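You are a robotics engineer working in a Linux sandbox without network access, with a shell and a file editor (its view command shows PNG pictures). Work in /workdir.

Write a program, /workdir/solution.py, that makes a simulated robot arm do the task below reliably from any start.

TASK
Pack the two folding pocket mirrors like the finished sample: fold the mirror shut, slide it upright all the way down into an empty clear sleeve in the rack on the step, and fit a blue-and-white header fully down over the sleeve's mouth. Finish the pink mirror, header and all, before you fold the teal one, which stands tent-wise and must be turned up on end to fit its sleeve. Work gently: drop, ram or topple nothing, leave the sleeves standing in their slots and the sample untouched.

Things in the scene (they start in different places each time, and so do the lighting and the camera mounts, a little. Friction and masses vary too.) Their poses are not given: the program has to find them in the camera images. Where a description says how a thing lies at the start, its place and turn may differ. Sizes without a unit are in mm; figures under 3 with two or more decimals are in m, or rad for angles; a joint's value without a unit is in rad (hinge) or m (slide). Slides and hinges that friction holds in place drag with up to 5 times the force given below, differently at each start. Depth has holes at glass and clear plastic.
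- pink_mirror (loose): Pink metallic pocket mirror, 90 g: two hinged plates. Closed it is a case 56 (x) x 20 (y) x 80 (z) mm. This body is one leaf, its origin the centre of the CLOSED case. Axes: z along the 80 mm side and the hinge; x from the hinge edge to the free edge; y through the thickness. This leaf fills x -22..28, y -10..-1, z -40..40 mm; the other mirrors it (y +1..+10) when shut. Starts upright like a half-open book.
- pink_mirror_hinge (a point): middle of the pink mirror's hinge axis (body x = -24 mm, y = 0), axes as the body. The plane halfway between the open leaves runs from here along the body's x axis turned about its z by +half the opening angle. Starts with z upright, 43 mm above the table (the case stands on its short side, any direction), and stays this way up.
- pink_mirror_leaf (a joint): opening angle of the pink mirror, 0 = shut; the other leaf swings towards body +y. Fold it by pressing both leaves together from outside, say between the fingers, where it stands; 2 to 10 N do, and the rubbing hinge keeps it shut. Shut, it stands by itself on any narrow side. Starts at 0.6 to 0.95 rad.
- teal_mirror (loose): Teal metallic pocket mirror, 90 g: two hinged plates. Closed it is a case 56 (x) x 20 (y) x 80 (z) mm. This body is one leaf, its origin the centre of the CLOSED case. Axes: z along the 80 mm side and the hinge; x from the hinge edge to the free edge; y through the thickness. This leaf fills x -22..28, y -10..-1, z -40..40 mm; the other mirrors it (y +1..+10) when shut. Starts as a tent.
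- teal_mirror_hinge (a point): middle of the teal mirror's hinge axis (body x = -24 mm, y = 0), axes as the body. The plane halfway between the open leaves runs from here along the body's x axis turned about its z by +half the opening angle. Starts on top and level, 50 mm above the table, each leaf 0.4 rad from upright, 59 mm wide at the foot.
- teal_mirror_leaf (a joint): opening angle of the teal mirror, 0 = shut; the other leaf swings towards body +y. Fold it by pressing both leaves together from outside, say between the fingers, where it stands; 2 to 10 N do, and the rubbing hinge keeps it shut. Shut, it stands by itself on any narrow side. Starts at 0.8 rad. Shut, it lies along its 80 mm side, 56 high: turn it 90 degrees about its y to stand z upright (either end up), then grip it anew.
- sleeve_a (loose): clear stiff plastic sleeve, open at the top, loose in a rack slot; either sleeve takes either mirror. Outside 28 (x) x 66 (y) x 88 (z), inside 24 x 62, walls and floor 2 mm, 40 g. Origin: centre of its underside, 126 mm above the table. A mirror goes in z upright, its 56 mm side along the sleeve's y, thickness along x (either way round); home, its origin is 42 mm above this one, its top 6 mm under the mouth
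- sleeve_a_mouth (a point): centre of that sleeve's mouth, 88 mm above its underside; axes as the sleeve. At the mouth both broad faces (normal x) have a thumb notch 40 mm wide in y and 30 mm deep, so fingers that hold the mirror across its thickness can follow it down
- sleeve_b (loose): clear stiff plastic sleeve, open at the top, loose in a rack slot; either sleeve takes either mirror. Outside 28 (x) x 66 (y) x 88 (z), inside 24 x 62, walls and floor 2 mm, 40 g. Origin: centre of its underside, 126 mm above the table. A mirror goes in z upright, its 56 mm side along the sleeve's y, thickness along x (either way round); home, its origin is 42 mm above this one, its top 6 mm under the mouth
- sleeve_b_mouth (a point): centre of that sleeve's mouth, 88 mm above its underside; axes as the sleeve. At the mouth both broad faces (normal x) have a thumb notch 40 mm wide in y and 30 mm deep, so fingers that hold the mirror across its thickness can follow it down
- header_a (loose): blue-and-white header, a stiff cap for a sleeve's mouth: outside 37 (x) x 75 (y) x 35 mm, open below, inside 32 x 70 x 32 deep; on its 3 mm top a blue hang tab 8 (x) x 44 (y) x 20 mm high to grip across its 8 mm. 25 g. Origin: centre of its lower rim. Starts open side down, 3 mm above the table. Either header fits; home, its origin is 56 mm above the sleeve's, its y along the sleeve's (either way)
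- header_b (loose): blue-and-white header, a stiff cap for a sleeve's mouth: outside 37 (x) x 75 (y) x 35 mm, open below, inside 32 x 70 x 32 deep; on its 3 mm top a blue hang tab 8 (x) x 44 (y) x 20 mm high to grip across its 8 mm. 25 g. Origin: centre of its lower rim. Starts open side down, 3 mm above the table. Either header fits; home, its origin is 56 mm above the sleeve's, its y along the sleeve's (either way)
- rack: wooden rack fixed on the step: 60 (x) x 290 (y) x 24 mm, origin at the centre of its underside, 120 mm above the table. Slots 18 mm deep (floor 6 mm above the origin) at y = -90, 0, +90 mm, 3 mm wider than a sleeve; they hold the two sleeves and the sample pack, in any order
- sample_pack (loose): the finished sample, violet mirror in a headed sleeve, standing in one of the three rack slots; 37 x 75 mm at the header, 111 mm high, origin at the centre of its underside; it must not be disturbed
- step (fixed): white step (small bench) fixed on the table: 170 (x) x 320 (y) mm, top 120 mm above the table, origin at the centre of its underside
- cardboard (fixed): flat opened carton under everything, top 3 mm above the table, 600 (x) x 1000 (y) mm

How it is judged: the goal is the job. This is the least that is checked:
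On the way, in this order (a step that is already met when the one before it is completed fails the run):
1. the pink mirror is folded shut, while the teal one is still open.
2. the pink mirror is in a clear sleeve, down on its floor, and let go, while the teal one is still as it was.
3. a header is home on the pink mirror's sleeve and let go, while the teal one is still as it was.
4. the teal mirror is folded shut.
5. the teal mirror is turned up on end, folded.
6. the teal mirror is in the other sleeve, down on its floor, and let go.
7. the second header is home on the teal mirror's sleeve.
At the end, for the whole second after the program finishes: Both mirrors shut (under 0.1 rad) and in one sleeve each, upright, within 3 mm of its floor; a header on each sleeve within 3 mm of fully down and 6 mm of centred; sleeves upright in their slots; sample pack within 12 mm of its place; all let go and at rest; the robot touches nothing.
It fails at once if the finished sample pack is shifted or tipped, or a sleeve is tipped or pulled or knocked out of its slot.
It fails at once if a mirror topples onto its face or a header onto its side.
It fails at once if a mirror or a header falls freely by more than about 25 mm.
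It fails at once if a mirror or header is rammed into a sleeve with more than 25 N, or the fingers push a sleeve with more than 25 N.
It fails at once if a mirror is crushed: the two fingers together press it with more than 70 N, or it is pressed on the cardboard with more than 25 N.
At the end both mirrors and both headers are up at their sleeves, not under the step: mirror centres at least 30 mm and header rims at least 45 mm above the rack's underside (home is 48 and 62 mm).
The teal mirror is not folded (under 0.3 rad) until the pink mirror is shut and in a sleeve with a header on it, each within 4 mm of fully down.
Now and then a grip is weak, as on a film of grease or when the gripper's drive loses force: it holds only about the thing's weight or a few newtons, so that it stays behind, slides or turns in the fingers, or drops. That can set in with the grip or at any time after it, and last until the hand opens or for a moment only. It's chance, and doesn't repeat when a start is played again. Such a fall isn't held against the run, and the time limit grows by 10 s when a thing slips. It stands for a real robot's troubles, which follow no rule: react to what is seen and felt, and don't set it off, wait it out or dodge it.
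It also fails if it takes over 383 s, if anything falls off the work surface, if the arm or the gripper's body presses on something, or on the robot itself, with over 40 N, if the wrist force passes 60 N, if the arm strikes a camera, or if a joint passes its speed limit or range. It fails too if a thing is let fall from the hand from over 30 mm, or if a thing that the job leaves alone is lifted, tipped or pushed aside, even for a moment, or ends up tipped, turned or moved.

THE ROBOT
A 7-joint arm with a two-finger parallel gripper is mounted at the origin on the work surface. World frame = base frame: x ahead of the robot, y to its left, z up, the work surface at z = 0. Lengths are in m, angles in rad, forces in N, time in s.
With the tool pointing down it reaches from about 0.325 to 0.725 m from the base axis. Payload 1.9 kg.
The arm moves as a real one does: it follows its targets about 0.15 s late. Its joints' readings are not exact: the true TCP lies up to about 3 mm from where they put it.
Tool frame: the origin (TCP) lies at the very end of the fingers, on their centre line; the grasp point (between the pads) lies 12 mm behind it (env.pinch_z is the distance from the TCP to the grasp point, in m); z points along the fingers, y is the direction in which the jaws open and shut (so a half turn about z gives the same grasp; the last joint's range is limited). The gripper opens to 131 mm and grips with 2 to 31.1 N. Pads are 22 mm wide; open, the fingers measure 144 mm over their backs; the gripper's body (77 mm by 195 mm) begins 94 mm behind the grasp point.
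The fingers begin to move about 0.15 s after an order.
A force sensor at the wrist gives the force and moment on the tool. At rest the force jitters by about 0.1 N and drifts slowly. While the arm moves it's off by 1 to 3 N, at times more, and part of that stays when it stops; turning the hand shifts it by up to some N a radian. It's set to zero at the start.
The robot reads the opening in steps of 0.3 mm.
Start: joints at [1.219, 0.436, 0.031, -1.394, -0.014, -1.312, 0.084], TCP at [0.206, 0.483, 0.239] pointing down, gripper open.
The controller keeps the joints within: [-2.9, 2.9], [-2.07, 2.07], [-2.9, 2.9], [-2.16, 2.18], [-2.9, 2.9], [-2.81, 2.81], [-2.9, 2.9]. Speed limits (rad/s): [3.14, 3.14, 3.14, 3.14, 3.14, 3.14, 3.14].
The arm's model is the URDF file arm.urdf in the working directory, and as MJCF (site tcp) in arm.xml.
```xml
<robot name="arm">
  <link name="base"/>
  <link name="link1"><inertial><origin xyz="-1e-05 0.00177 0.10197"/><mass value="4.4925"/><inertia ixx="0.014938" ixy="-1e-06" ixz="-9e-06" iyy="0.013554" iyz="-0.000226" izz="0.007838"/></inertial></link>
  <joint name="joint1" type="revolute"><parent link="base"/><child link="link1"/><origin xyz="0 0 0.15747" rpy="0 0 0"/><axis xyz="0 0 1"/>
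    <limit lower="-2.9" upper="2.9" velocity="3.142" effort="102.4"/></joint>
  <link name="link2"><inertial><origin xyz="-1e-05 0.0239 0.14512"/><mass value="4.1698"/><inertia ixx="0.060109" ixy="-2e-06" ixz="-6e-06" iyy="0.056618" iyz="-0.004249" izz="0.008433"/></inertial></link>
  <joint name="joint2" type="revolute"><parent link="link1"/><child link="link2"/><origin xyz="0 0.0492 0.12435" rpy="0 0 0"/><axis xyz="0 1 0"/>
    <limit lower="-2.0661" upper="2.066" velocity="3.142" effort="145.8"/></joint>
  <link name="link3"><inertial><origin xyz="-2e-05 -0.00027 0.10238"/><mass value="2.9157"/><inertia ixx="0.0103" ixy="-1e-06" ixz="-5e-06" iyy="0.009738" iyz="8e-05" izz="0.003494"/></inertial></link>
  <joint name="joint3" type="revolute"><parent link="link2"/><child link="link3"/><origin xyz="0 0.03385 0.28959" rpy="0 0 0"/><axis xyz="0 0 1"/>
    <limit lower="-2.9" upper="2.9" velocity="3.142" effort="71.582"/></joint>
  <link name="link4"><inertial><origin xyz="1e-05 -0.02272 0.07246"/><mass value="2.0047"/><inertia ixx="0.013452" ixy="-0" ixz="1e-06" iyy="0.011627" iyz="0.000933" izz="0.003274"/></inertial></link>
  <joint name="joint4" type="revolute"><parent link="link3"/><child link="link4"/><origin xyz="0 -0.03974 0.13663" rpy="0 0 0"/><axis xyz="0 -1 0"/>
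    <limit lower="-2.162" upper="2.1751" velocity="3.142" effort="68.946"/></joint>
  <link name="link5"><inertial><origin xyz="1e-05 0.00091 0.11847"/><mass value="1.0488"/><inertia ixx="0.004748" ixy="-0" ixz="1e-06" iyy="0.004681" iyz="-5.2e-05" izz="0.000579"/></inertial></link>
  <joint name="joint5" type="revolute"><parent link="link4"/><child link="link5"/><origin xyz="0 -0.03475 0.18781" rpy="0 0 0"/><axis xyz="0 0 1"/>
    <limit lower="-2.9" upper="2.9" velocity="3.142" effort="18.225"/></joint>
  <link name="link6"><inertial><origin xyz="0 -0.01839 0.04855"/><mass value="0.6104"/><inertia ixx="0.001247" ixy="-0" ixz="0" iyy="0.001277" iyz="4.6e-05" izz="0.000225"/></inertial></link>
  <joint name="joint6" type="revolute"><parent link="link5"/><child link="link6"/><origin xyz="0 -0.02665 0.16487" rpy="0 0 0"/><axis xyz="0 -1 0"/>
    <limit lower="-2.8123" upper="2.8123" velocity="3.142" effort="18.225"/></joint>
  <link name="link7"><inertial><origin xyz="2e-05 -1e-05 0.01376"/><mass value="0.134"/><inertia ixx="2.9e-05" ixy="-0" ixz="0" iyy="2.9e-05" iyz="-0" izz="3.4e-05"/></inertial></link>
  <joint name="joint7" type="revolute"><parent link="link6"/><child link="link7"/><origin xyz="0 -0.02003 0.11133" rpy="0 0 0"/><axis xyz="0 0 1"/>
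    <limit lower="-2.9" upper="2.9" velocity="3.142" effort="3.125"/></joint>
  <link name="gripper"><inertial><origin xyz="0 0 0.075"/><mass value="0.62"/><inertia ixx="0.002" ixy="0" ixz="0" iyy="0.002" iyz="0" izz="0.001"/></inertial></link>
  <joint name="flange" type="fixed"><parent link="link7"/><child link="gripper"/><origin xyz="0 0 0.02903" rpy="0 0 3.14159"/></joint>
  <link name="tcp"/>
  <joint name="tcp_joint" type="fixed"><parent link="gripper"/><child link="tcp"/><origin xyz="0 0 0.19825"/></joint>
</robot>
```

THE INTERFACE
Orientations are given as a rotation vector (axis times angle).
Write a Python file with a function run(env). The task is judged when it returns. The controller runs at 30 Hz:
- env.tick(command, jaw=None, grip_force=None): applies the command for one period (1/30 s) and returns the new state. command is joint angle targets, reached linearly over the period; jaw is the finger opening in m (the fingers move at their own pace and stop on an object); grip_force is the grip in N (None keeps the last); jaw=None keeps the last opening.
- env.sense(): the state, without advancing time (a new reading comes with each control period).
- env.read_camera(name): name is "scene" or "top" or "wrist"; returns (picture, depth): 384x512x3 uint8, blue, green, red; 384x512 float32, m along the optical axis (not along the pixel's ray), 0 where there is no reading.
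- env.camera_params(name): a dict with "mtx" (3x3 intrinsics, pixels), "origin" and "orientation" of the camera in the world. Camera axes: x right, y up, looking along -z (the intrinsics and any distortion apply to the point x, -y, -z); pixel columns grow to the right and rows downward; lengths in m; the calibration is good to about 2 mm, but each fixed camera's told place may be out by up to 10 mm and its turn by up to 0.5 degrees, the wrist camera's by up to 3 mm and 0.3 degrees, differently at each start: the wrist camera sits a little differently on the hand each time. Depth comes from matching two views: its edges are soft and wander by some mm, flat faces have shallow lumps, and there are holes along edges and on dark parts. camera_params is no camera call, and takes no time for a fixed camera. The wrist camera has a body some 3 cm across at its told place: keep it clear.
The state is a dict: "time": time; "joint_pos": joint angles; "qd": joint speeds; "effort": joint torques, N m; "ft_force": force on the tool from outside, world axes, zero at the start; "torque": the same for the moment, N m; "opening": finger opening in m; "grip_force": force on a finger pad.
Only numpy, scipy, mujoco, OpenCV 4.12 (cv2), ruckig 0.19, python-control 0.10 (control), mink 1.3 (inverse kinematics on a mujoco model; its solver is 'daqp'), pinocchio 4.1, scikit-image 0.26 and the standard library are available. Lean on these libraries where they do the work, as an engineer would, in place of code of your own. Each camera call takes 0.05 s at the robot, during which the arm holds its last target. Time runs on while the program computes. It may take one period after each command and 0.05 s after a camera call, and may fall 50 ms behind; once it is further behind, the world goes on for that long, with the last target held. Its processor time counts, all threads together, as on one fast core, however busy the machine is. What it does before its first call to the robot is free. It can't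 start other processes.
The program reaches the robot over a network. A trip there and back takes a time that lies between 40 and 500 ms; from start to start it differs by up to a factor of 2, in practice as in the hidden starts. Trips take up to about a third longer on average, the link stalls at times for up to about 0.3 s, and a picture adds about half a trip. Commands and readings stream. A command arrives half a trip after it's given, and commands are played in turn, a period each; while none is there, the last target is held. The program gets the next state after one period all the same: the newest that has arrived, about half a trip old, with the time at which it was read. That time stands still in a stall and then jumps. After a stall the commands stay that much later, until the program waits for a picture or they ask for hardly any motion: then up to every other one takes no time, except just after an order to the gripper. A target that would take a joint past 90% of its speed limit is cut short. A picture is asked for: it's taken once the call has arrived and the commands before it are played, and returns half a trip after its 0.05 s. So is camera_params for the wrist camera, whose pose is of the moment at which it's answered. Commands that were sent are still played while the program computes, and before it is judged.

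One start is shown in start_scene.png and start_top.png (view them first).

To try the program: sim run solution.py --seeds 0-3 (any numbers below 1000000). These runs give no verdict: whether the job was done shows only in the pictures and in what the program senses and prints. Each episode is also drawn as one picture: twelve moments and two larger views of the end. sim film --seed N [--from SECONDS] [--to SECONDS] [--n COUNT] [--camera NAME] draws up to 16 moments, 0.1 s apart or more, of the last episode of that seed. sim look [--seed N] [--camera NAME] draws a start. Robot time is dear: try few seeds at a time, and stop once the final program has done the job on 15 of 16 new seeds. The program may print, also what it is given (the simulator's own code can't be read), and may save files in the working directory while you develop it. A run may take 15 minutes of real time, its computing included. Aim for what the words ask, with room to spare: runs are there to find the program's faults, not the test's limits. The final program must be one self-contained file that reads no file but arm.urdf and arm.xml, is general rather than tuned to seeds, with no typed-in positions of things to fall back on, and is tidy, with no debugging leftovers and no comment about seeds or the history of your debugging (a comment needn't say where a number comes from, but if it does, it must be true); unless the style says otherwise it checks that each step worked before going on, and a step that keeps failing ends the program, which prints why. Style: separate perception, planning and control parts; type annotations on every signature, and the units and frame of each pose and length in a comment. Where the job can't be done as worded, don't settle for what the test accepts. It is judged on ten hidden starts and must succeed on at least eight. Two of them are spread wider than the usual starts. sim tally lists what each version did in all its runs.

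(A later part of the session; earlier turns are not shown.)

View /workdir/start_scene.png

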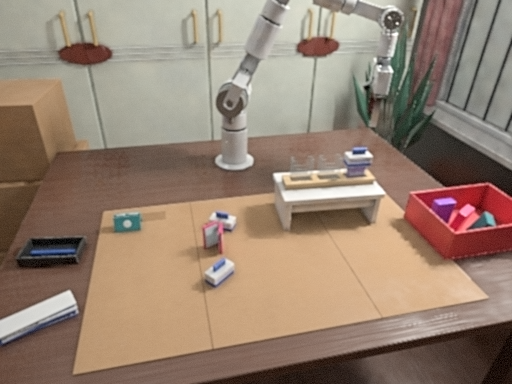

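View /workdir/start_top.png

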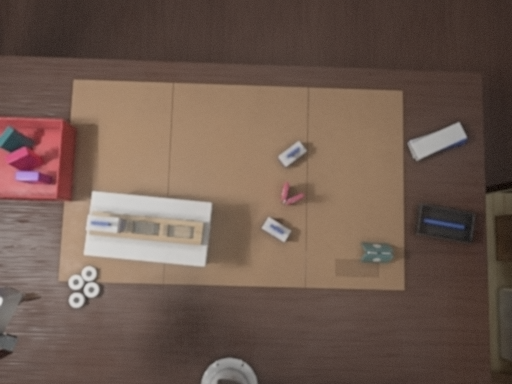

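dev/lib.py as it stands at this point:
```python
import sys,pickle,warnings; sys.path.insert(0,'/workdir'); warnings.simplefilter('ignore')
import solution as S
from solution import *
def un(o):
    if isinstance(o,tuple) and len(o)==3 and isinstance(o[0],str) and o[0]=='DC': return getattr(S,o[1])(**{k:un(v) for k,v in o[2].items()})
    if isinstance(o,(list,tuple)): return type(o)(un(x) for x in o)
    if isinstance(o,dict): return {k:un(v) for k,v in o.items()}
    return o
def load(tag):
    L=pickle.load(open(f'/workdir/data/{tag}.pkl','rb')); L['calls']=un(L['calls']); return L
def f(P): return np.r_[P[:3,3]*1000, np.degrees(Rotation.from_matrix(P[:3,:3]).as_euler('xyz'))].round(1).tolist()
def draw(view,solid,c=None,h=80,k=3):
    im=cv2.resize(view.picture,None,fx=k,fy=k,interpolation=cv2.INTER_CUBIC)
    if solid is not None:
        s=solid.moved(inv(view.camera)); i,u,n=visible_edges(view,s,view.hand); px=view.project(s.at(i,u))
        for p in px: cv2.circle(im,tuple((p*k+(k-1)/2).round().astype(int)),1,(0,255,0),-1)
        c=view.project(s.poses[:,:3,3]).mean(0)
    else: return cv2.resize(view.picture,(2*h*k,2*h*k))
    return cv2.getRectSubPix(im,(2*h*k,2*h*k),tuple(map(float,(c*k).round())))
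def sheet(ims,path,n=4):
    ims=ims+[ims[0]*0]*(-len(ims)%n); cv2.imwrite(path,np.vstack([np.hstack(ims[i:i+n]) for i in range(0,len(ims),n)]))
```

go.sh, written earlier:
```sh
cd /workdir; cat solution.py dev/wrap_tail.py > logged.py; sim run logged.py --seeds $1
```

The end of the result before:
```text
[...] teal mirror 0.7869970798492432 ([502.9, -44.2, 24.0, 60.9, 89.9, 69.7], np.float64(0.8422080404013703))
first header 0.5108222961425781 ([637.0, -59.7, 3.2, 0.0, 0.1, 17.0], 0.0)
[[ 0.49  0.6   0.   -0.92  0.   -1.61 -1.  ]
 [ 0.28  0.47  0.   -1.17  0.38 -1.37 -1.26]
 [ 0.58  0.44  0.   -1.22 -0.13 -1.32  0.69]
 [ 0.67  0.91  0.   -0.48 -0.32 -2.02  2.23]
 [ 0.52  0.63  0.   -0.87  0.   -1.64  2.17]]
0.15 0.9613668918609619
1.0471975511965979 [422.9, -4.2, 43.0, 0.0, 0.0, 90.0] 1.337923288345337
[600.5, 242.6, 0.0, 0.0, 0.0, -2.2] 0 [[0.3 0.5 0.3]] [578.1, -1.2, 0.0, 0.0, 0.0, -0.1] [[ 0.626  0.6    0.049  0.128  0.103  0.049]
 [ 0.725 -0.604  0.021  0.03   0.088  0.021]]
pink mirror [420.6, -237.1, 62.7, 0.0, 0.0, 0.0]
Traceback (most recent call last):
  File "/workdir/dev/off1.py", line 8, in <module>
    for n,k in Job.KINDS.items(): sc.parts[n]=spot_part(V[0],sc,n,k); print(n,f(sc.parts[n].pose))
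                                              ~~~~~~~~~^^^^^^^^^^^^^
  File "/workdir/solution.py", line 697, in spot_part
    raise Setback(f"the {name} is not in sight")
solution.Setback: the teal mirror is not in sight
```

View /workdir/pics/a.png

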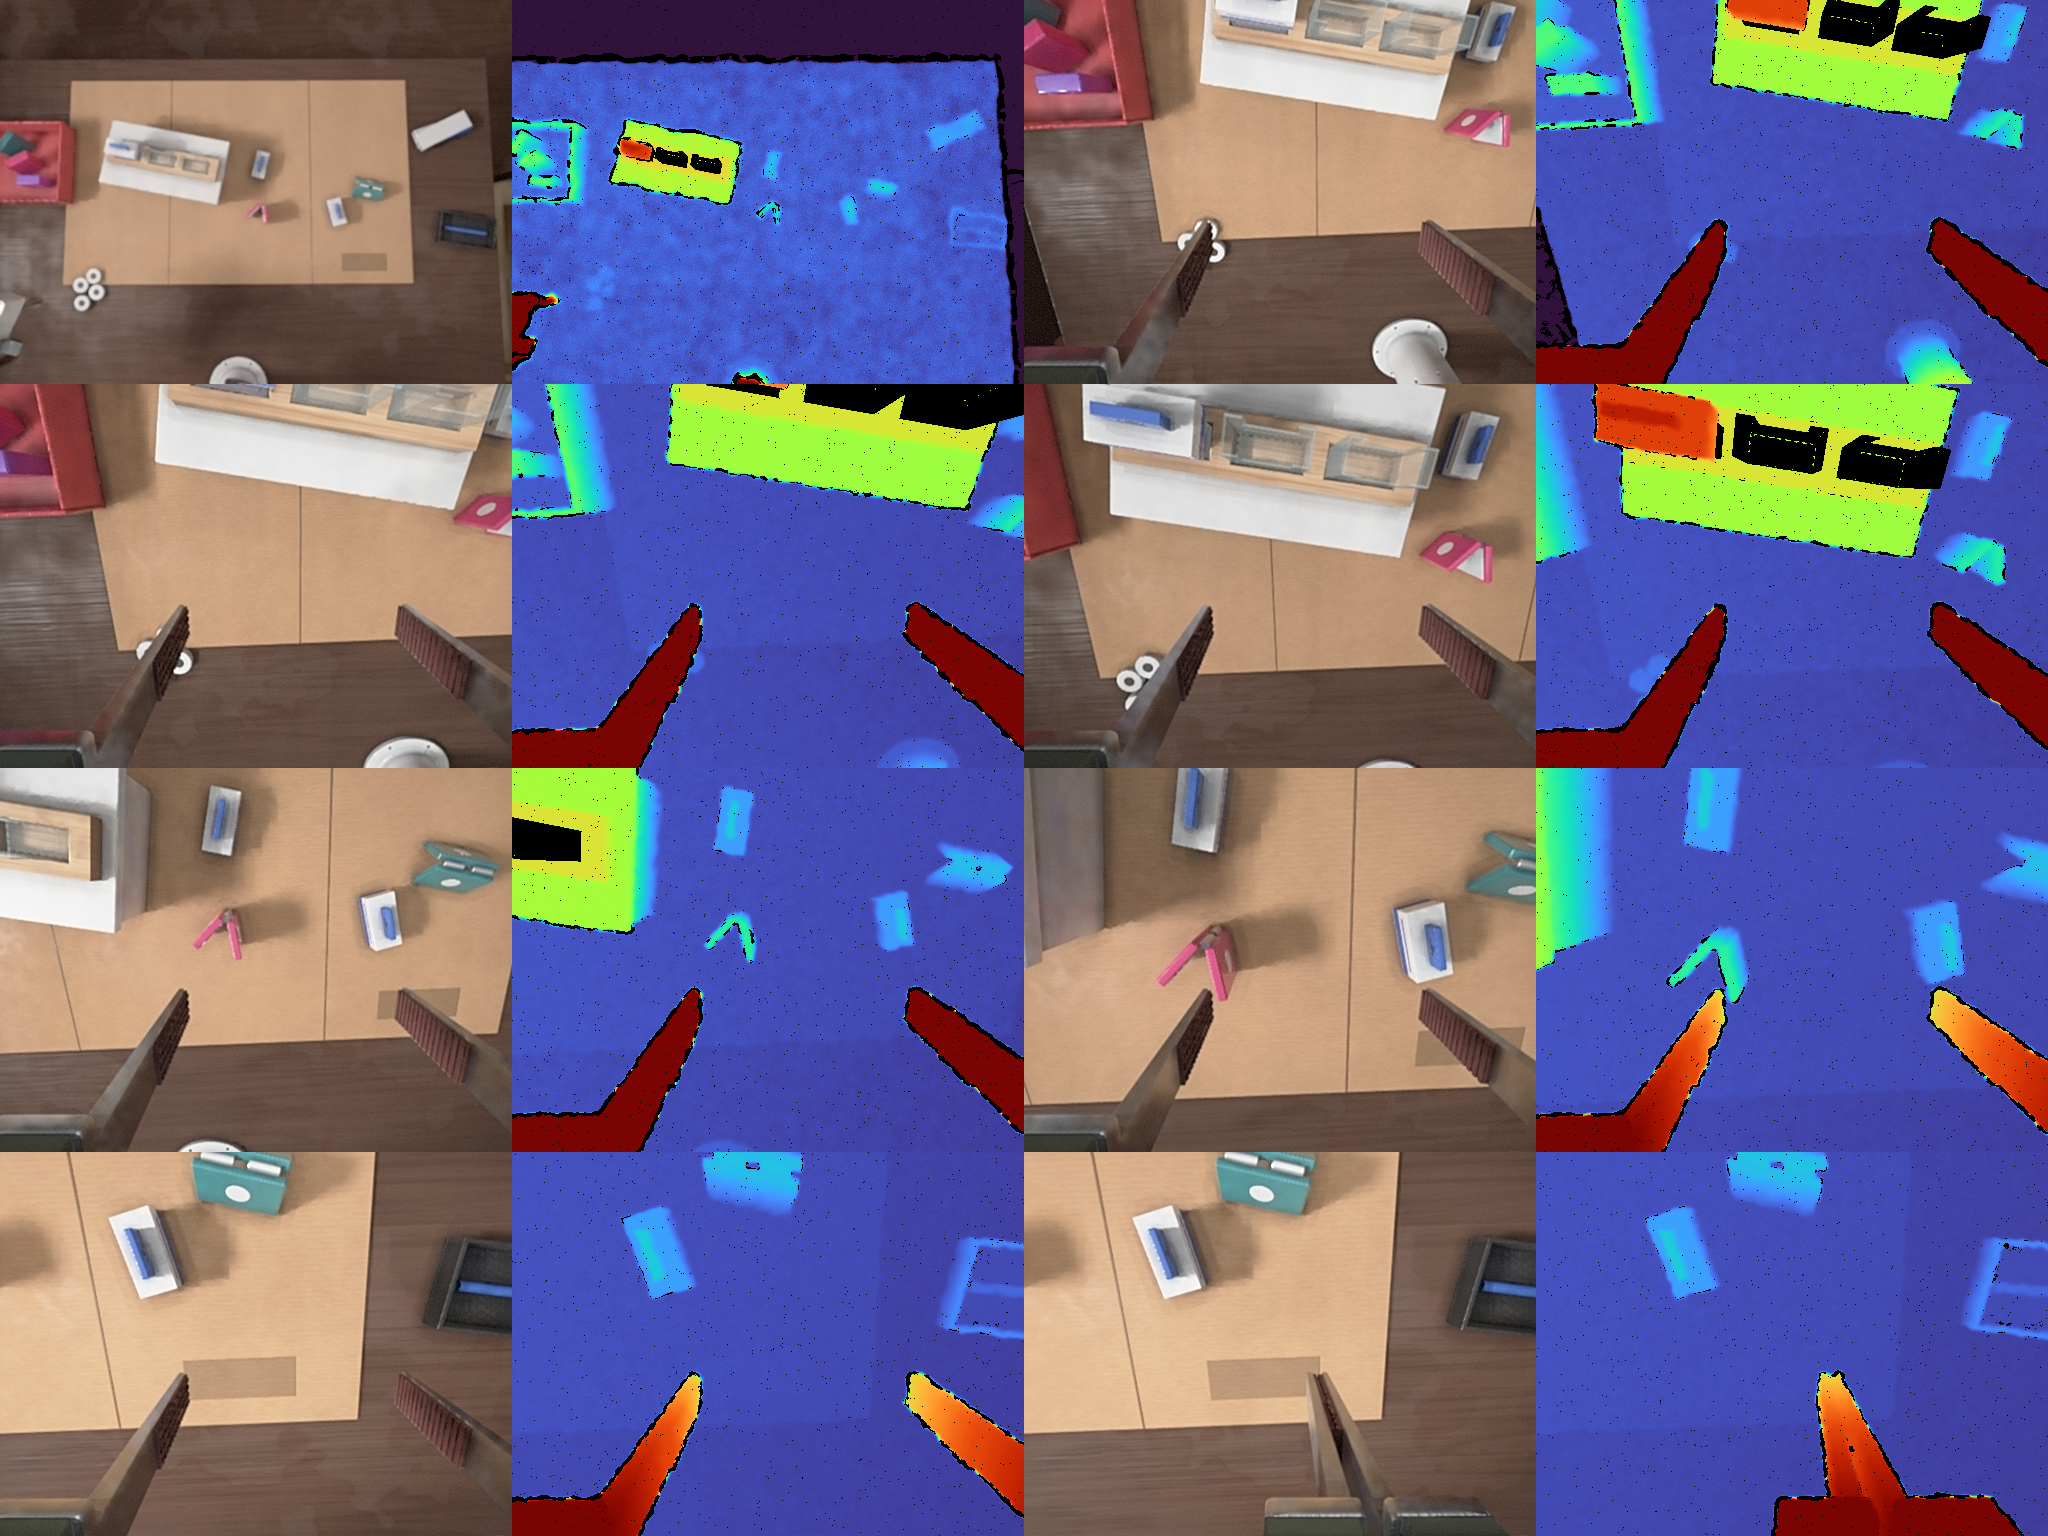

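```bash
cd /workdir; python3 - <<'E'
import pickle,cv2,numpy as np
np.set_printoptions(linewidth=200)
o=pickle.load(open('data/ex_42684.pkl','rb'))
H=cv2.cvtColor(o[0][1],cv2.COLOR_BGR2HSV);s=np.s_[210:238:3,246:280:3]
for a in (H[s][...,0],H[s][...,1],H[s][...,2],(o[0][2][s]*1000).astype(int)):print(a)
H=cv2.cvtColor(o[10][1],cv2.COLOR_BGR2HSV);k=(H[...,0]>65)&(H[...,0]<100)&(H[...,1]>55);print(k.sum(),(o[10][2][k]>0).mean(),np.percentile(H[k],[10,50,90],axis=0))
E
```

```text
[[19 17 16 15 15 15 16 15 16 15 15 15]
 [38 23 18 16 16 15 16 16 16 15 15 15]
 [78 54 24 25 23 19 16 16 15 16 16 15]
 [88 84 79 70 60 40 20 15 15 15 15 16]
 [88 86 88 85 82 75 22 16 15 15 15 15]
 [89 88 88 83 88 79 22 16 16 15 15 15]
 [78 87 89 89 86 51 17 16 16 15 15 15]
 [30 78 87 88 85 32 16 15 16 16 15 15]
 [18 24 60 80 69 18 16 15 15 16 16 16]
 [16 16 18 20 19 16 16 16 16 16 16 16]]
[[67 79 84 93 91 91 92 94 94 90 89 92]
 [26 41 67 79 87 93 95 95 95 98 95 93]
 [28 12 21 33 54 72 86 92 96 95 94 92]
 [27 34 27 27 22 29 65 85 95 97 89 90]
 [19 52 25 30 41 36 45 85 98 99 88 88]
 [40 42 20 12 21 28 48 90 95 86 88 88]
 [13 30 49 44 30 21 78 88 84 85 88 88]
 [16 18 53 61 45 34 95 83 87 89 88 87]
 [66 39 20 38 25 60 83 84 86 89 90 89]
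 [81 77 68 53 57 78 86 86 89 88 89 88]]
[[ 91  94 103 102 109 115 116 119 125 133 141 138]
 [ 80  81  84  90  97 101 107 113 118 114 121 131]
 [ 90 109 123  92  75  85 101 111 114 118 125 136]
 [112 114 103  85  82  80  79 105 113 118 140 148]
 [158  79 131 110  94  85  85 105 112 121 148 156]
 [135 115 169 185 145 127  95 111 124 149 157 159]
 [203 163 134 127 136  84  98 127 151 159 160 160]
 [156 171 140 139 141  98 107 150 158 158 160 162]
 [135 123 127 135 132 127 147 160 163 161 159 161]
 [154 152 147 134 134 148 154 160 160 163 161 162]]
[[1280 1287 1291 1287 1291 1290 1286 1288 1284 1281 1290 1290]
 [1258 1278 1284 1287 1291 1292 1288 1290 1288 1291 1286 1287]
 [1243 1255 1269 1278 1280 1287 1293 1291 1291 1293 1287 1287]
 [1239 1249 1247 1255    0 1267 1286 1288 1293 1293 1290 1286]
 [1246    0 1252 1245 1243    0    0 1291 1290 1286 1293 1287]
 [1248 1251 1241 1240 1239 1253 1282 1287 1291 1288 1289 1291]
 [1257 1256 1244 1240 1247 1271 1284 1289    0 1287 1288 1286]
 [1271 1268 1255 1250 1254 1279 1286 1286 1290 1291 1288 1291]
 [1282 1280 1271 1273 1277 1281 1284 1288 1285 1295 1290 1292]
 [1285 1283 1285 1280 1282 1289 1281 1283 1285 1291 1291 1287]]
2460 0.9902439024390244 [[ 89.  66. 100.]
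 [ 91.  80. 169.]
 [ 93.  95. 184.]]
```

```bash
cd /workdir; sed -i 's/(hue < 100) \& (saturation > 55)/(hue < 100) \& (saturation > 16)/; s/"pink": (hue > 155) \& (saturation > 80)/"pink": (hue > 155) \& (saturation > 45)/' solution.py; sed -i 's#pics/a.png#pics/fit.png#' dev/off1.py; OMP_NUM_THREADS=1 python3 dev/off1.py | grep -E "mirror|header" && bash dev/go.sh 5 && cat $(ls -t data/*.txt | head -1)
```

```text
pink mirror [469.4, -325.3, 57.7, 0.0, 0.0, 0.0]
teal mirror [500.0, -42.2, 39.7, 0.0, 0.0, 0.0]
first header [635.6, -63.6, 35.0, 0.0, 0.0, 0.0]
second header [537.5, -230.4, 31.4, 0.0, 0.0, 0.0]
pink mirror 0.6036202907562256 ([472.7, -319.2, 40.3, 0.3, 0.1, 142.9], np.float64(0.6735378750333977))
teal mirror 0.6977851390838623 ([502.6, -45.0, 24.6, 104.8, 89.9, 117.1], np.float64(0.7809503268310193))
first header 0.49018025398254395 ([637.0, -59.7, 3.2, 0.0, 0.1, 17.0], 0.0)
pink mirror [421.2, -242.6, 61.7, 0.0, 0.0, 0.0]
teal mirror [451.4, -34.4, 37.9, 0.0, 0.0, 0.0]
first header [536.2, -295.2, 35.5, 0.0, 0.0, 0.0]
second header [685.2, -118.8, 35.5, 0.0, 0.0, 0.0]
pink mirror 0.5363061428070068 ([420.4, -236.3, 41.9, -0.2, -0.1, -176.5], np.float64(0.6880037418962469))
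teal mirror 0.7547228336334229 ([459.6, -28.5, 24.2, -95.6, 89.8, 152.0], np.float64(0.790344975011367))
first header 0.4752168655395508 ([539.6, -290.2, 4.0, -0.0, -0.1, -111.8], 0.0)
seed 5: ran (181.89 s, 13.53 s of it while the program computed)
  peaks (forces smoothed over 0.04 s; joint_speed as a share of its limit): {'wrist_N': 13.78, 'joint_speed': 0.41}
  printed:
    [ 35.1 s] folding the pink mirror
    [ 46.3 s] taking the pink mirror to its sleeve
    [ 63.7 s] in True
    [ 67.5 s] the pink mirror is home
    [ 70.7 s] taking the first header to its sleeve
    [ 83.8 s] in False
    [ 87.8 s] taking the first header to its sleeve
    [ 98.4 s] in False
    [102.6 s] taking the first header to its sleeve
    [114.9 s] in False
    [118.9 s] taking the first header to its sleeve
    [131.6 s] in False
    [135.6 s] taking the first header to its sleeve
    [147.0 s] in False
    [150.7 s] taking the first header to its sleeve
    [160.9 s] the first header is not in the hand
    [166.4 s] the first header was not where it was expected
    [173.1 s] the first header was not where it was expected
    [179.9 s] the first header was not where it was expected
    Stopped: the first header could not be packed: the first header was not where it was expected
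    log 14495
seed 5 drawn, picture: /workdir/pics/film_4_5.png
1 run
   0.7 survey (0.23s) 
   0.8 spot_part (0.07s) pink mirror [472.3, -328.7, 60.9]
   0.8 spot_part (0.06s) teal mirror [499.1, -42.3, 39.9]
   0.9 spot_part (0.10s) first header [635.4, -62.5, 33.5]
   1.0 spot_part (0.08s) second header [538.2, -231.7, 31.6]
   14.6 calibrate (0.48s) [600.2, 282.0, 0.0, 0.0, 0.0, -4.9] mount [-1.2, 2.6, -3.9, -0.0, -0.1, 0.1] off [-0.2 -0.6 -1.4 -0.4 -1.9 -0.7  0.4] views 5 sample 2
   18.4 measure_part (0.53s) pink mirror [471.7, -318.3, 41.1, 0.1, -0.2, 140.2] a=0.70 sc 0.88 n22
   21.5 measure_part (0.83s) teal mirror [502.0, -46.3, 23.8, 99.1, 89.7, 111.0] a=0.79 sc 0.89 n22
   24.2 measure_part (0.49s) first header [636.4, -60.9, 3.1, 0.0, -0.0, 16.8] a=0.00 sc 0.95 n22
   26.9 measure_part (0.45s) second header [541.1, -230.2, 3.2, -0.0, -0.0, 128.5] a=0.00 sc 0.96 n22
   31.0 measure_step (0.05s) [0.3, 0.0, -0.0, 0.0, 0.0, 0.0]
   31.0 measure_sleeve (0.08s) [0.0, -0.5, 0.0, 0.0, 0.0, -0.1]
   35.1 measure_part (0.12s) pink mirror [471.8, -319.5, 39.6, 0.6, -0.2, 141.0] a=0.72 sc 0.85 n1
[ 35.1 s] folding the pink mirror
   46.3 measure_part (0.84s) pink mirror [477.3, -324.6, 43.1, 0.4, -0.0, 144.3] a=0.00 sc 0.89 n23
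[ 46.3 s] taking the pink mirror to its sleeve
   53.1 measure_held (0.10s) d [-0.9, 0.2, 0.2, -0.0, -0.2, 0.0] sc 0.94 n2 open 19.7 F 10.0
   58.3 measure_held (0.09s) d [-1.2, -0.1, -0.1, 0.0, -1.3, 0.0] sc 0.93 n2 open 19.7 F 10.0
   58.3 measure_step (0.04s) [-0.1, 0.1, -0.0, -0.0, 0.0, -0.0]
[ 63.7 s] in True
   67.5 measure_part (0.14s) pink mirror [600.0, 284.9, 168.5, -0.1, -0.1, -94.8] a=0.00 sc 0.95 n1
   67.6 measure_step (0.05s) [0.1, -0.1, 0.0, 0.0, 0.0, -0.0]
   67.6 measure_sleeve (0.07s) [-0.1, -0.3, 0.0, 0.0, 0.0, 0.1]
[ 67.5 s] the pink mirror is home
   70.7 measure_part (0.12s) first header [636.6, -59.9, 3.6, 0.0, 0.0, 16.8] a=0.00 sc 0.96 n1
[ 70.7 s] taking the first header to its sleeve
   77.1 measure_held (0.12s) d [-0.1, 0.1, -1.7, -0.0, -3.7, 0.0] sc 0.94 n2 open 7.9 F 9.0
   81.4 measure_held (0.11s) d [-0.9, 0.0, 0.3, -0.0, 0.8, 0.0] sc 0.95 n2 open 7.9 F 9.0
   81.5 measure_step (0.04s) [-0.1, 0.1, 0.2, 0.0, 0.0, -0.0]
[ 83.8 s] in False
   87.8 measure_part (0.67s) first header [600.3, 292.9, 204.5, 0.0, 0.1, 174.3] a=0.00 sc 0.69 n23
[ 87.8 s] taking the first header to its sleeve
   94.8 measure_held (0.75s) d [2.1, -0.1, 12.9, 0.0, -1.0, -0.0] sc 0.73 n94 open 7.9 F 9.0
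   96.8 measure_held (0.74s) d [1.2, 0.0, -0.3, -0.0, -1.4, -0.0] sc 0.77 n94 open 7.9 F 9.0
   97.3 measure_step (0.05s) [-0.0, 0.0, 0.2, 0.0, 0.0, -0.0]
[ 98.4 s] in False
   102.6 measure_part (0.64s) first header [599.9, 293.8, 202.7, 0.1, -0.1, 175.7] a=0.00 sc 0.70 n23
[102.6 s] taking the first header to its sleeve
   109.7 measure_held (0.80s) d [1.3, -0.0, 10.9, -0.0, 0.8, 0.0] sc 0.71 n94 open 7.9 F 9.0
   111.7 measure_held (0.83s) d [0.1, 0.2, 2.8, -0.0, 0.4, -0.0] sc 0.73 n94 open 7.9 F 9.0
   112.2 measure_step (0.05s) [-0.0, -0.0, 0.1, 0.0, 0.0, -0.0]
[114.9 s] in False
   118.9 measure_part (0.63s) first header [601.0, 293.4, 204.7, 0.0, 0.1, 175.2] a=0.00 sc 0.71 n23
[118.9 s] taking the first header to its sleeve
   125.8 measure_held (0.83s) d [2.5, -0.0, 13.0, 0.0, -1.0, -0.0] sc 0.73 n94 open 7.9 F 9.0
   128.2 measure_held (0.84s) d [1.5, 0.1, 0.6, 0.0, -1.8, 0.0] sc 0.76 n94 open 7.9 F 9.0
   128.7 measure_step (0.04s) [-0.1, 0.2, -0.0, -0.0, 0.0, -0.0]
[131.6 s] in False
   135.6 measure_part (0.66s) first header [600.2, 285.7, 202.6, 0.1, -0.0, 174.5] a=0.00 sc 0.77 n23
[135.6 s] taking the first header to its sleeve
   142.4 measure_held (0.13s) d [0.6, 0.1, 9.4, 0.0, -5.3, -0.0] sc 0.88 n2 open 7.9 F 9.0
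   144.3 measure_held (0.11s) d [2.9, 0.2, 0.5, -0.0, -2.5, 0.0] sc 0.91 n2 open 7.9 F 9.0
   144.3 measure_step (0.04s) [-0.1, -0.0, 0.2, 0.0, -0.0, -0.0]
[147.0 s] in False
   150.7 measure_part (0.69s) first header [601.8, 263.6, 199.4, 0.1, 0.1, 175.3] a=0.00 sc 0.67 n23
[150.7 s] taking the first header to its sleeve
   157.5 measure_held (0.80s) d [-1.5, -0.4, 21.9, -0.0, 2.4, -0.0] sc 0.80 n94 open 0.6 F 0.0
   159.8 measure_held (0.67s) None sc 0.47
[160.9 s] the first header is not in the hand
   162.9 measure_part (0.61s) None sc 0.47
   166.7 spot_part (0.13s) first header [600.2, 262.0, 212.3]
[166.4 s] the first header was not where it was expected
   170.0 measure_part (0.59s) None sc 0.49
   173.4 spot_part (0.15s) first header [601.0, 264.9, 211.3]
[173.1 s] the first header was not where it was expected
   176.8 measure_part (0.53s) None sc 0.47
   180.2 spot_part (0.10s) first header [600.6, 261.6, 210.7]
[179.9 s] the first header was not where it was expected
Stopped: the first header could not be packed: the first header was not where it was expected
```

```bash
cd /workdir; cat > dev/fits.py <<'E'
from lib import *
L=load(sys.argv[1]); t0,t1=map(float,sys.argv[2:4]); ims=[]
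for n,t,a,r in L['calls']:
    if n in('measure_part','measure_held') and t0<=t<=t1:
        if len(sys.argv)>4: r=getattr(S,n)(*a)
        im=draw(a[0],r and r.faces(),h=60,k=4); cv2.putText(im,f'{t:.0f} {n[8:]}',(5,20),0,.7,(0,0,255),2); ims.append(im)
sheet(ims,'/workdir/pics/fit.png',3 if len(ims)<10 else 4)
E
cat > dev/force.py <<'E'
from lib import *
L=load(sys.argv[1]); t0,t1=map(float,sys.argv[2:4]); K=Kinematics(); K.offset=[c for c in L['calls'] if c[0]=='calibrate'][0][3][2]
for q,j,g,s in L['ticks'][::int(sys.argv[4])]:
    if t0<=s['time']<=t1: print('%.2f'%s['time'],'cmdz %.1f'%(K.tool(q)[2,3]*1000),(K.tool(s['joint_pos'])[:3,3]*1000).round(1),s['ft_force'].round(1),s['torque'].round(2),'%.1f %.1f'%(s['opening']*1000,s['grip_force']))
E
python3 dev/fits.py 14495 45 95; python3 dev/force.py 14495 81.5 84.6 3
```

View /workdir/pics/fit.png

```text
81.60 cmdz 271.5 [599.9 281.9 272.3] [-0.1 -0.3 -0. ] [-0.06  0.03  0.  ] 7.9 9.0
81.68 cmdz 266.7 [599.9 281.9 272.3] [-0.2 -0.2 -0.2] [-0.06  0.03 -0.  ] 7.9 3.8
81.80 cmdz 260.3 [599.9 281.9 272.3] [-0.2 -0.2 -0.1] [-0.07  0.04  0.01] 7.9 9.0
81.90 cmdz 257.0 [600.1 282.  272.2] [-0.2 -0.3 -0.2] [-0.07  0.01  0.01] 7.9 9.0
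81.98 cmdz 256.8 [600.3 282.2 270.2] [-0.3  0.1  0.2] [-0.08  0.02  0.  ] 7.9 9.0
82.10 cmdz 255.9 [599.9 282.6 263.4] [ 0.2 -0.3 -0.6] [-0.05  0.02  0.  ] 7.9 9.0
82.20 cmdz 254.9 [599.9 283.3 259.5] [-0.1  0.4  2.3] [-0.01  0.05 -0.  ] 7.9 9.0
82.30 cmdz 253.9 [600.1 283.5 258.8] [-0.5  0.2  2.5] [0.01 0.09 0.01] 7.9 9.0
82.40 cmdz 252.9 [600.  283.1 257.1] [-0.  -0.1  2.1] [-0.02  0.07  0.  ] 7.9 9.0
82.49 cmdz 251.9 [600.  283.  255.9] [-0.6 -0.2  2.4] [-0.02  0.07 -0.  ] 7.9 9.0
82.59 cmdz 250.9 [600.  282.9 254.7] [-0.4  0.1  1.9] [-0.03  0.06 -0.  ] 7.9 9.0
82.68 cmdz 249.9 [600.  283.  253.7] [-0.8  0.2  2.4] [0.01 0.05 0.01] 7.9 9.0
82.79 cmdz 248.9 [600.  283.4 252.8] [-0.6  0.9  2.7] [0.07 0.07 0.  ] 7.9 9.0
82.89 cmdz 247.9 [600.  283.  251.5] [-0.3  0.5  2.2] [ 0.03  0.04 -0.01] 7.9 9.0
82.99 cmdz 247.8 [599.9 283.1 250.5] [-0.2  0.6  2.2] [0.03 0.04 0.  ] 7.9 9.0
83.09 cmdz 246.0 [599.9 283.  249.4] [-0.3  0.1  2.3] [ 0.02  0.04 -0.  ] 7.9 9.0
83.18 cmdz 242.6 [599.9 283.  248.5] [-0.2  0.5  2.3] [ 0.01  0.02 -0.  ] 7.9 9.0
83.20 cmdz 239.1 [599.8 283.  248.3] [0.1 0.5 2.5] [ 0.01  0.02 -0.01] 7.9 9.0
83.40 cmdz 235.6 [600.2 283.5 247.4] [-0.2  1.1  4.3] [ 0.18  0.09 -0.  ] 7.9 9.0
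83.49 cmdz 236.4 [600.5 284.  247. ] [-0.1  1.5  6.7] [ 0.31  0.13 -0.  ] 7.9 9.0
83.59 cmdz 240.8 [601.1 284.7 246.4] [-1.   2.5 10.2] [ 0.55  0.19 -0.01] 7.9 9.0
83.68 cmdz 245.8 [601.5 286.  245.3] [-0.9  3.4 12. ] [ 0.85  0.22 -0.  ] 7.9 9.0
83.80 cmdz 247.4 [601.5 287.  242.8] [-0.9  3.6 13. ] [0.96 0.24 0.01] 7.9 9.0
83.89 cmdz 247.4 [601.2 287.  242.1] [-0.7  3.6 10.9] [ 0.9   0.23 -0.  ] 7.9 9.0
83.98 cmdz 247.4 [600.4 286.  242.4] [-0.1  2.6  6.1] [ 0.63  0.06 -0.  ] 7.9 9.0
84.10 cmdz 247.4 [599.7 283.9 243.5] [-0.1  0.4  0.2] [ 0.22 -0.06  0.  ] 7.9 9.0
84.17 cmdz 247.4 [599.4 283.4 244.7] [-0.2 -0.1 -0.3] [ 0.08 -0.01 -0.  ] 7.9 9.0
84.28 cmdz 247.4 [599.7 283.1 245.9] [-0.2 -0.6 -0.3] [-0.06  0.02  0.  ] 8.4 0.0
84.40 cmdz 247.4 [600.1 282.8 246.4] [ 0.1 -0.3  0.1] [-0.04  0.01  0.01] 12.4 0.0
84.49 cmdz 247.4 [600.1 283.  246.5] [-0.1 -0.2  0.2] [-0.04  0.02 -0.  ] 15.7 0.0
84.60 cmdz 247.4 [600.3 282.9 246.7] [-0.2 -0.1  0.1] [-0.04  0.02  0.01] 20.0 0.0
```

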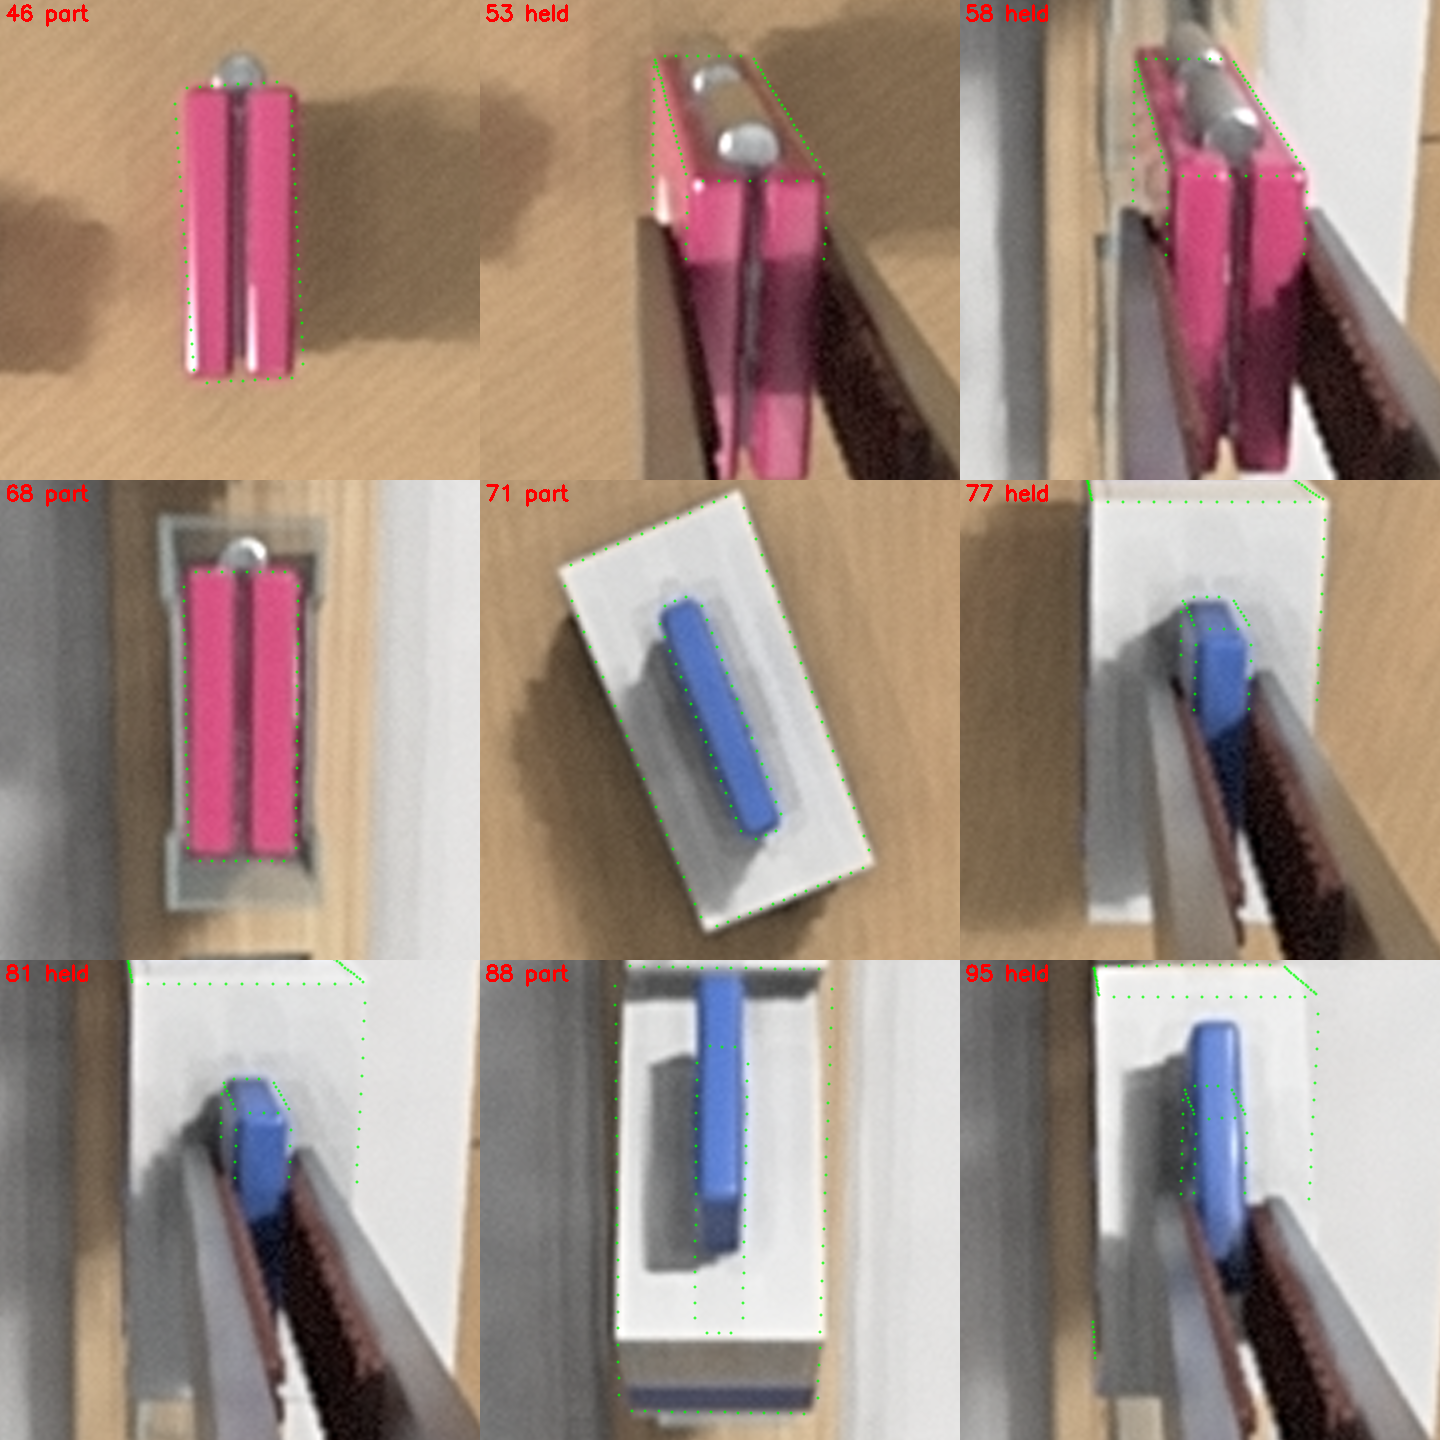

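```bash
cd /workdir; cat > dev/t.py <<'E'
from lib import *
L=load('14495')
g=[(round(s['time'],2),round(s['grip_force'],1)) for q,j,_,s in L['ticks']]
print([b for a,b in zip(g,g[1:]) if abs(a[1]-b[1])>.3 and b[0]<100])
print([round(s['opening']*1000) for q,j,_,s in L['ticks'] if 39<s['time']<43])
n,t,a,r=[c for c in L['calls'] if c[0]=='measure_part' and 46<c[1]<47][0]
ls=S.least_squares
def l2(*x,**k):
    o=ls(*x,**k)
    if 'loss' not in k: print(o.nfev,o.status,round(o.cost,1),o.x.round(2))
    return o
S.least_squares=l2
measure_part(*a); print(f(refine_part(a[0],r,Boxes(),.01).pose))
m=[c for c in L['calls'] if c[0]=='calibrate'][0]; v=m[2][0][0][0]; P=apply(m[3][1]@inv(v.camera),v.cloud)[(v.depth>0)&(v.depth<.2)]*1000
for z in range(0,-170,-10):
    k=P[(abs(P[:,2]-z)<3)]
    for sg in (-1,1):
        kk=k[k[:,1]*sg>0]
        if len(kk)>5: print(z,sg,np.percentile(kk[:,0],[3,97]).round(),np.percentile(kk[:,1],[3,97]).round())
E
python3 dev/t.py
```

```text
[(41.33, 0.7), (42.12, 18.0), (42.96, 0.0), (51.27, 1.4), (51.28, 0.2), (51.29, 3.6), (51.33, 10.0), (64.13, 0.1), (75.36, 5.8), (75.38, 9.0), (81.67, 6.7), (81.68, 3.8), (81.72, 1.9), (81.77, 9.1), (84.28, 0.0), (92.95, 5.9), (92.98, 9.0), (98.97, 0.0)]
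[75, 75, 75, 75, 75, 75, 75, 75, 75, 75, 75, 75, 75, 75, 75, 75, 75, 75, 75, 75, 75, 75, 75, 75, 75, 75, 75, 75, 75, 75, 75, 75, 75, 75, 75, 75, 75, 75, 75, 75, 75, 75, 75, 75, 75, 75, 75, 75, 75, 75, 74, 73, 72, 71, 70, 68, 67, 66, 65, 63, 62, 61, 60, 58, 57, 56, 54, 53, 51, 50, 49, 48, 47, 45, 44, 42, 41, 40, 38, 37, 36, 35, 33, 32, 31, 29, 28, 27, 26, 25, 23, 22, 21, 20, 20, 20, 20, 20, 20, 20, 20, 20, 20, 20, 20, 20, 20, 20, 20, 20, 20, 20, 20, 20, 20, 20, 20, 20, 20, 21]
9 2 19.0 [ 0.04  0.21  0.75  1.32 -0.9   0.    0.08]
7 2 14.9 [-0.3   0.31  0.98  0.41 -0.39 -0.17  0.33]
4 2 7.0 [-0.41  0.38  1.03  0.11 -0.11 -0.17  0.35]
5 2 30.3 [-0.05  0.01 -0.18  0.06 -0.02  0.05 -0.03]
6 2 16.0 [-0.05 -0.01 -0.09 -0.13  0.11 -0.08  0.12]
6 2 9.1 [-0.03  0.   -0.08 -0.29  0.22 -0.11  0.16]
7 2 40.9 [ 0.04 -0.1  -0.08 -0.63  0.68  0.38 -0.18]
12 0 12.2 [ 0.12  0.01 -0.05  0.05  0.19  0.76 -0.26]
8 2 8.0 [ 0.05 -0.11  0.05 -0.52  0.5   0.83 -0.34]
7 2 32.6 [-0.01 -0.08 -0.11 -0.51  0.61  0.31  0.01]
7 2 10.9 [-0.01 -0.01 -0.03  0.09  0.14  0.41 -0.09]
10 2 8.6 [ 0.04 -0.06 -0.   -0.07  0.06  0.2   0.17]
5 2 39.2 [ 0.06  0.03 -0.21  0.3  -0.28  0.11 -0.22]
6 2 11.5 [ 0.02 -0.03 -0.05 -0.25  0.22  0.04 -0.38]
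6 2 6.2 [ 0.03  0.05 -0.07  0.27 -0.15  0.09 -0.42]
[477.5, -324.4, 42.9, 0.2, -0.0, 145.1]
0 -1 [-12.   9.] [-84. -68.]
0 1 [-16.   9.] [68. 87.]
-10 -1 [-13.  11.] [-84. -66.]
-10 1 [-10.  11.] [65. 82.]
-20 -1 [-23.  12.] [-79. -66.]
-20 1 [-16.  10.] [66. 84.]
-30 -1 [-31.  12.] [-85. -66.]
-30 1 [-14.  11.] [66. 80.]
-40 -1 [-13.  12.] [-86. -66.]
-40 1 [-12.  11.] [65. 87.]
-50 -1 [-13.  12.] [-84. -66.]
-50 1 [-15.  11.] [65. 81.]
-60 -1 [-14.  12.] [-78. -66.]
-60 1 [-13.  11.] [65. 80.]
-70 -1 [-16.  12.] [-80. -68.]
-70 1 [-10.  11.] [68. 74.]
-80 -1 [-13.  12.] [-78. -68.]
-80 1 [-11.  11.] [68. 73.]
-90 -1 [-12.  12.] [-76. -68.]
-90 1 [-16.   5.] [55. 70.]
-100 -1 [-4. 13.] [-79. -68.]
-100 1 [-8. -3.] [ 4. 57.]
-110 -1 [ 4. 19.] [-93. -17.]
-110 1 [2. 8.] [11. 49.]
-120 -1 [15. 21.] [-88. -28.]
-120 1 [12. 18.] [ 1. 39.]
-130 -1 [22. 24.] [-77.  -3.]
-130 1 [22. 23.] [ 1. 30.]
```

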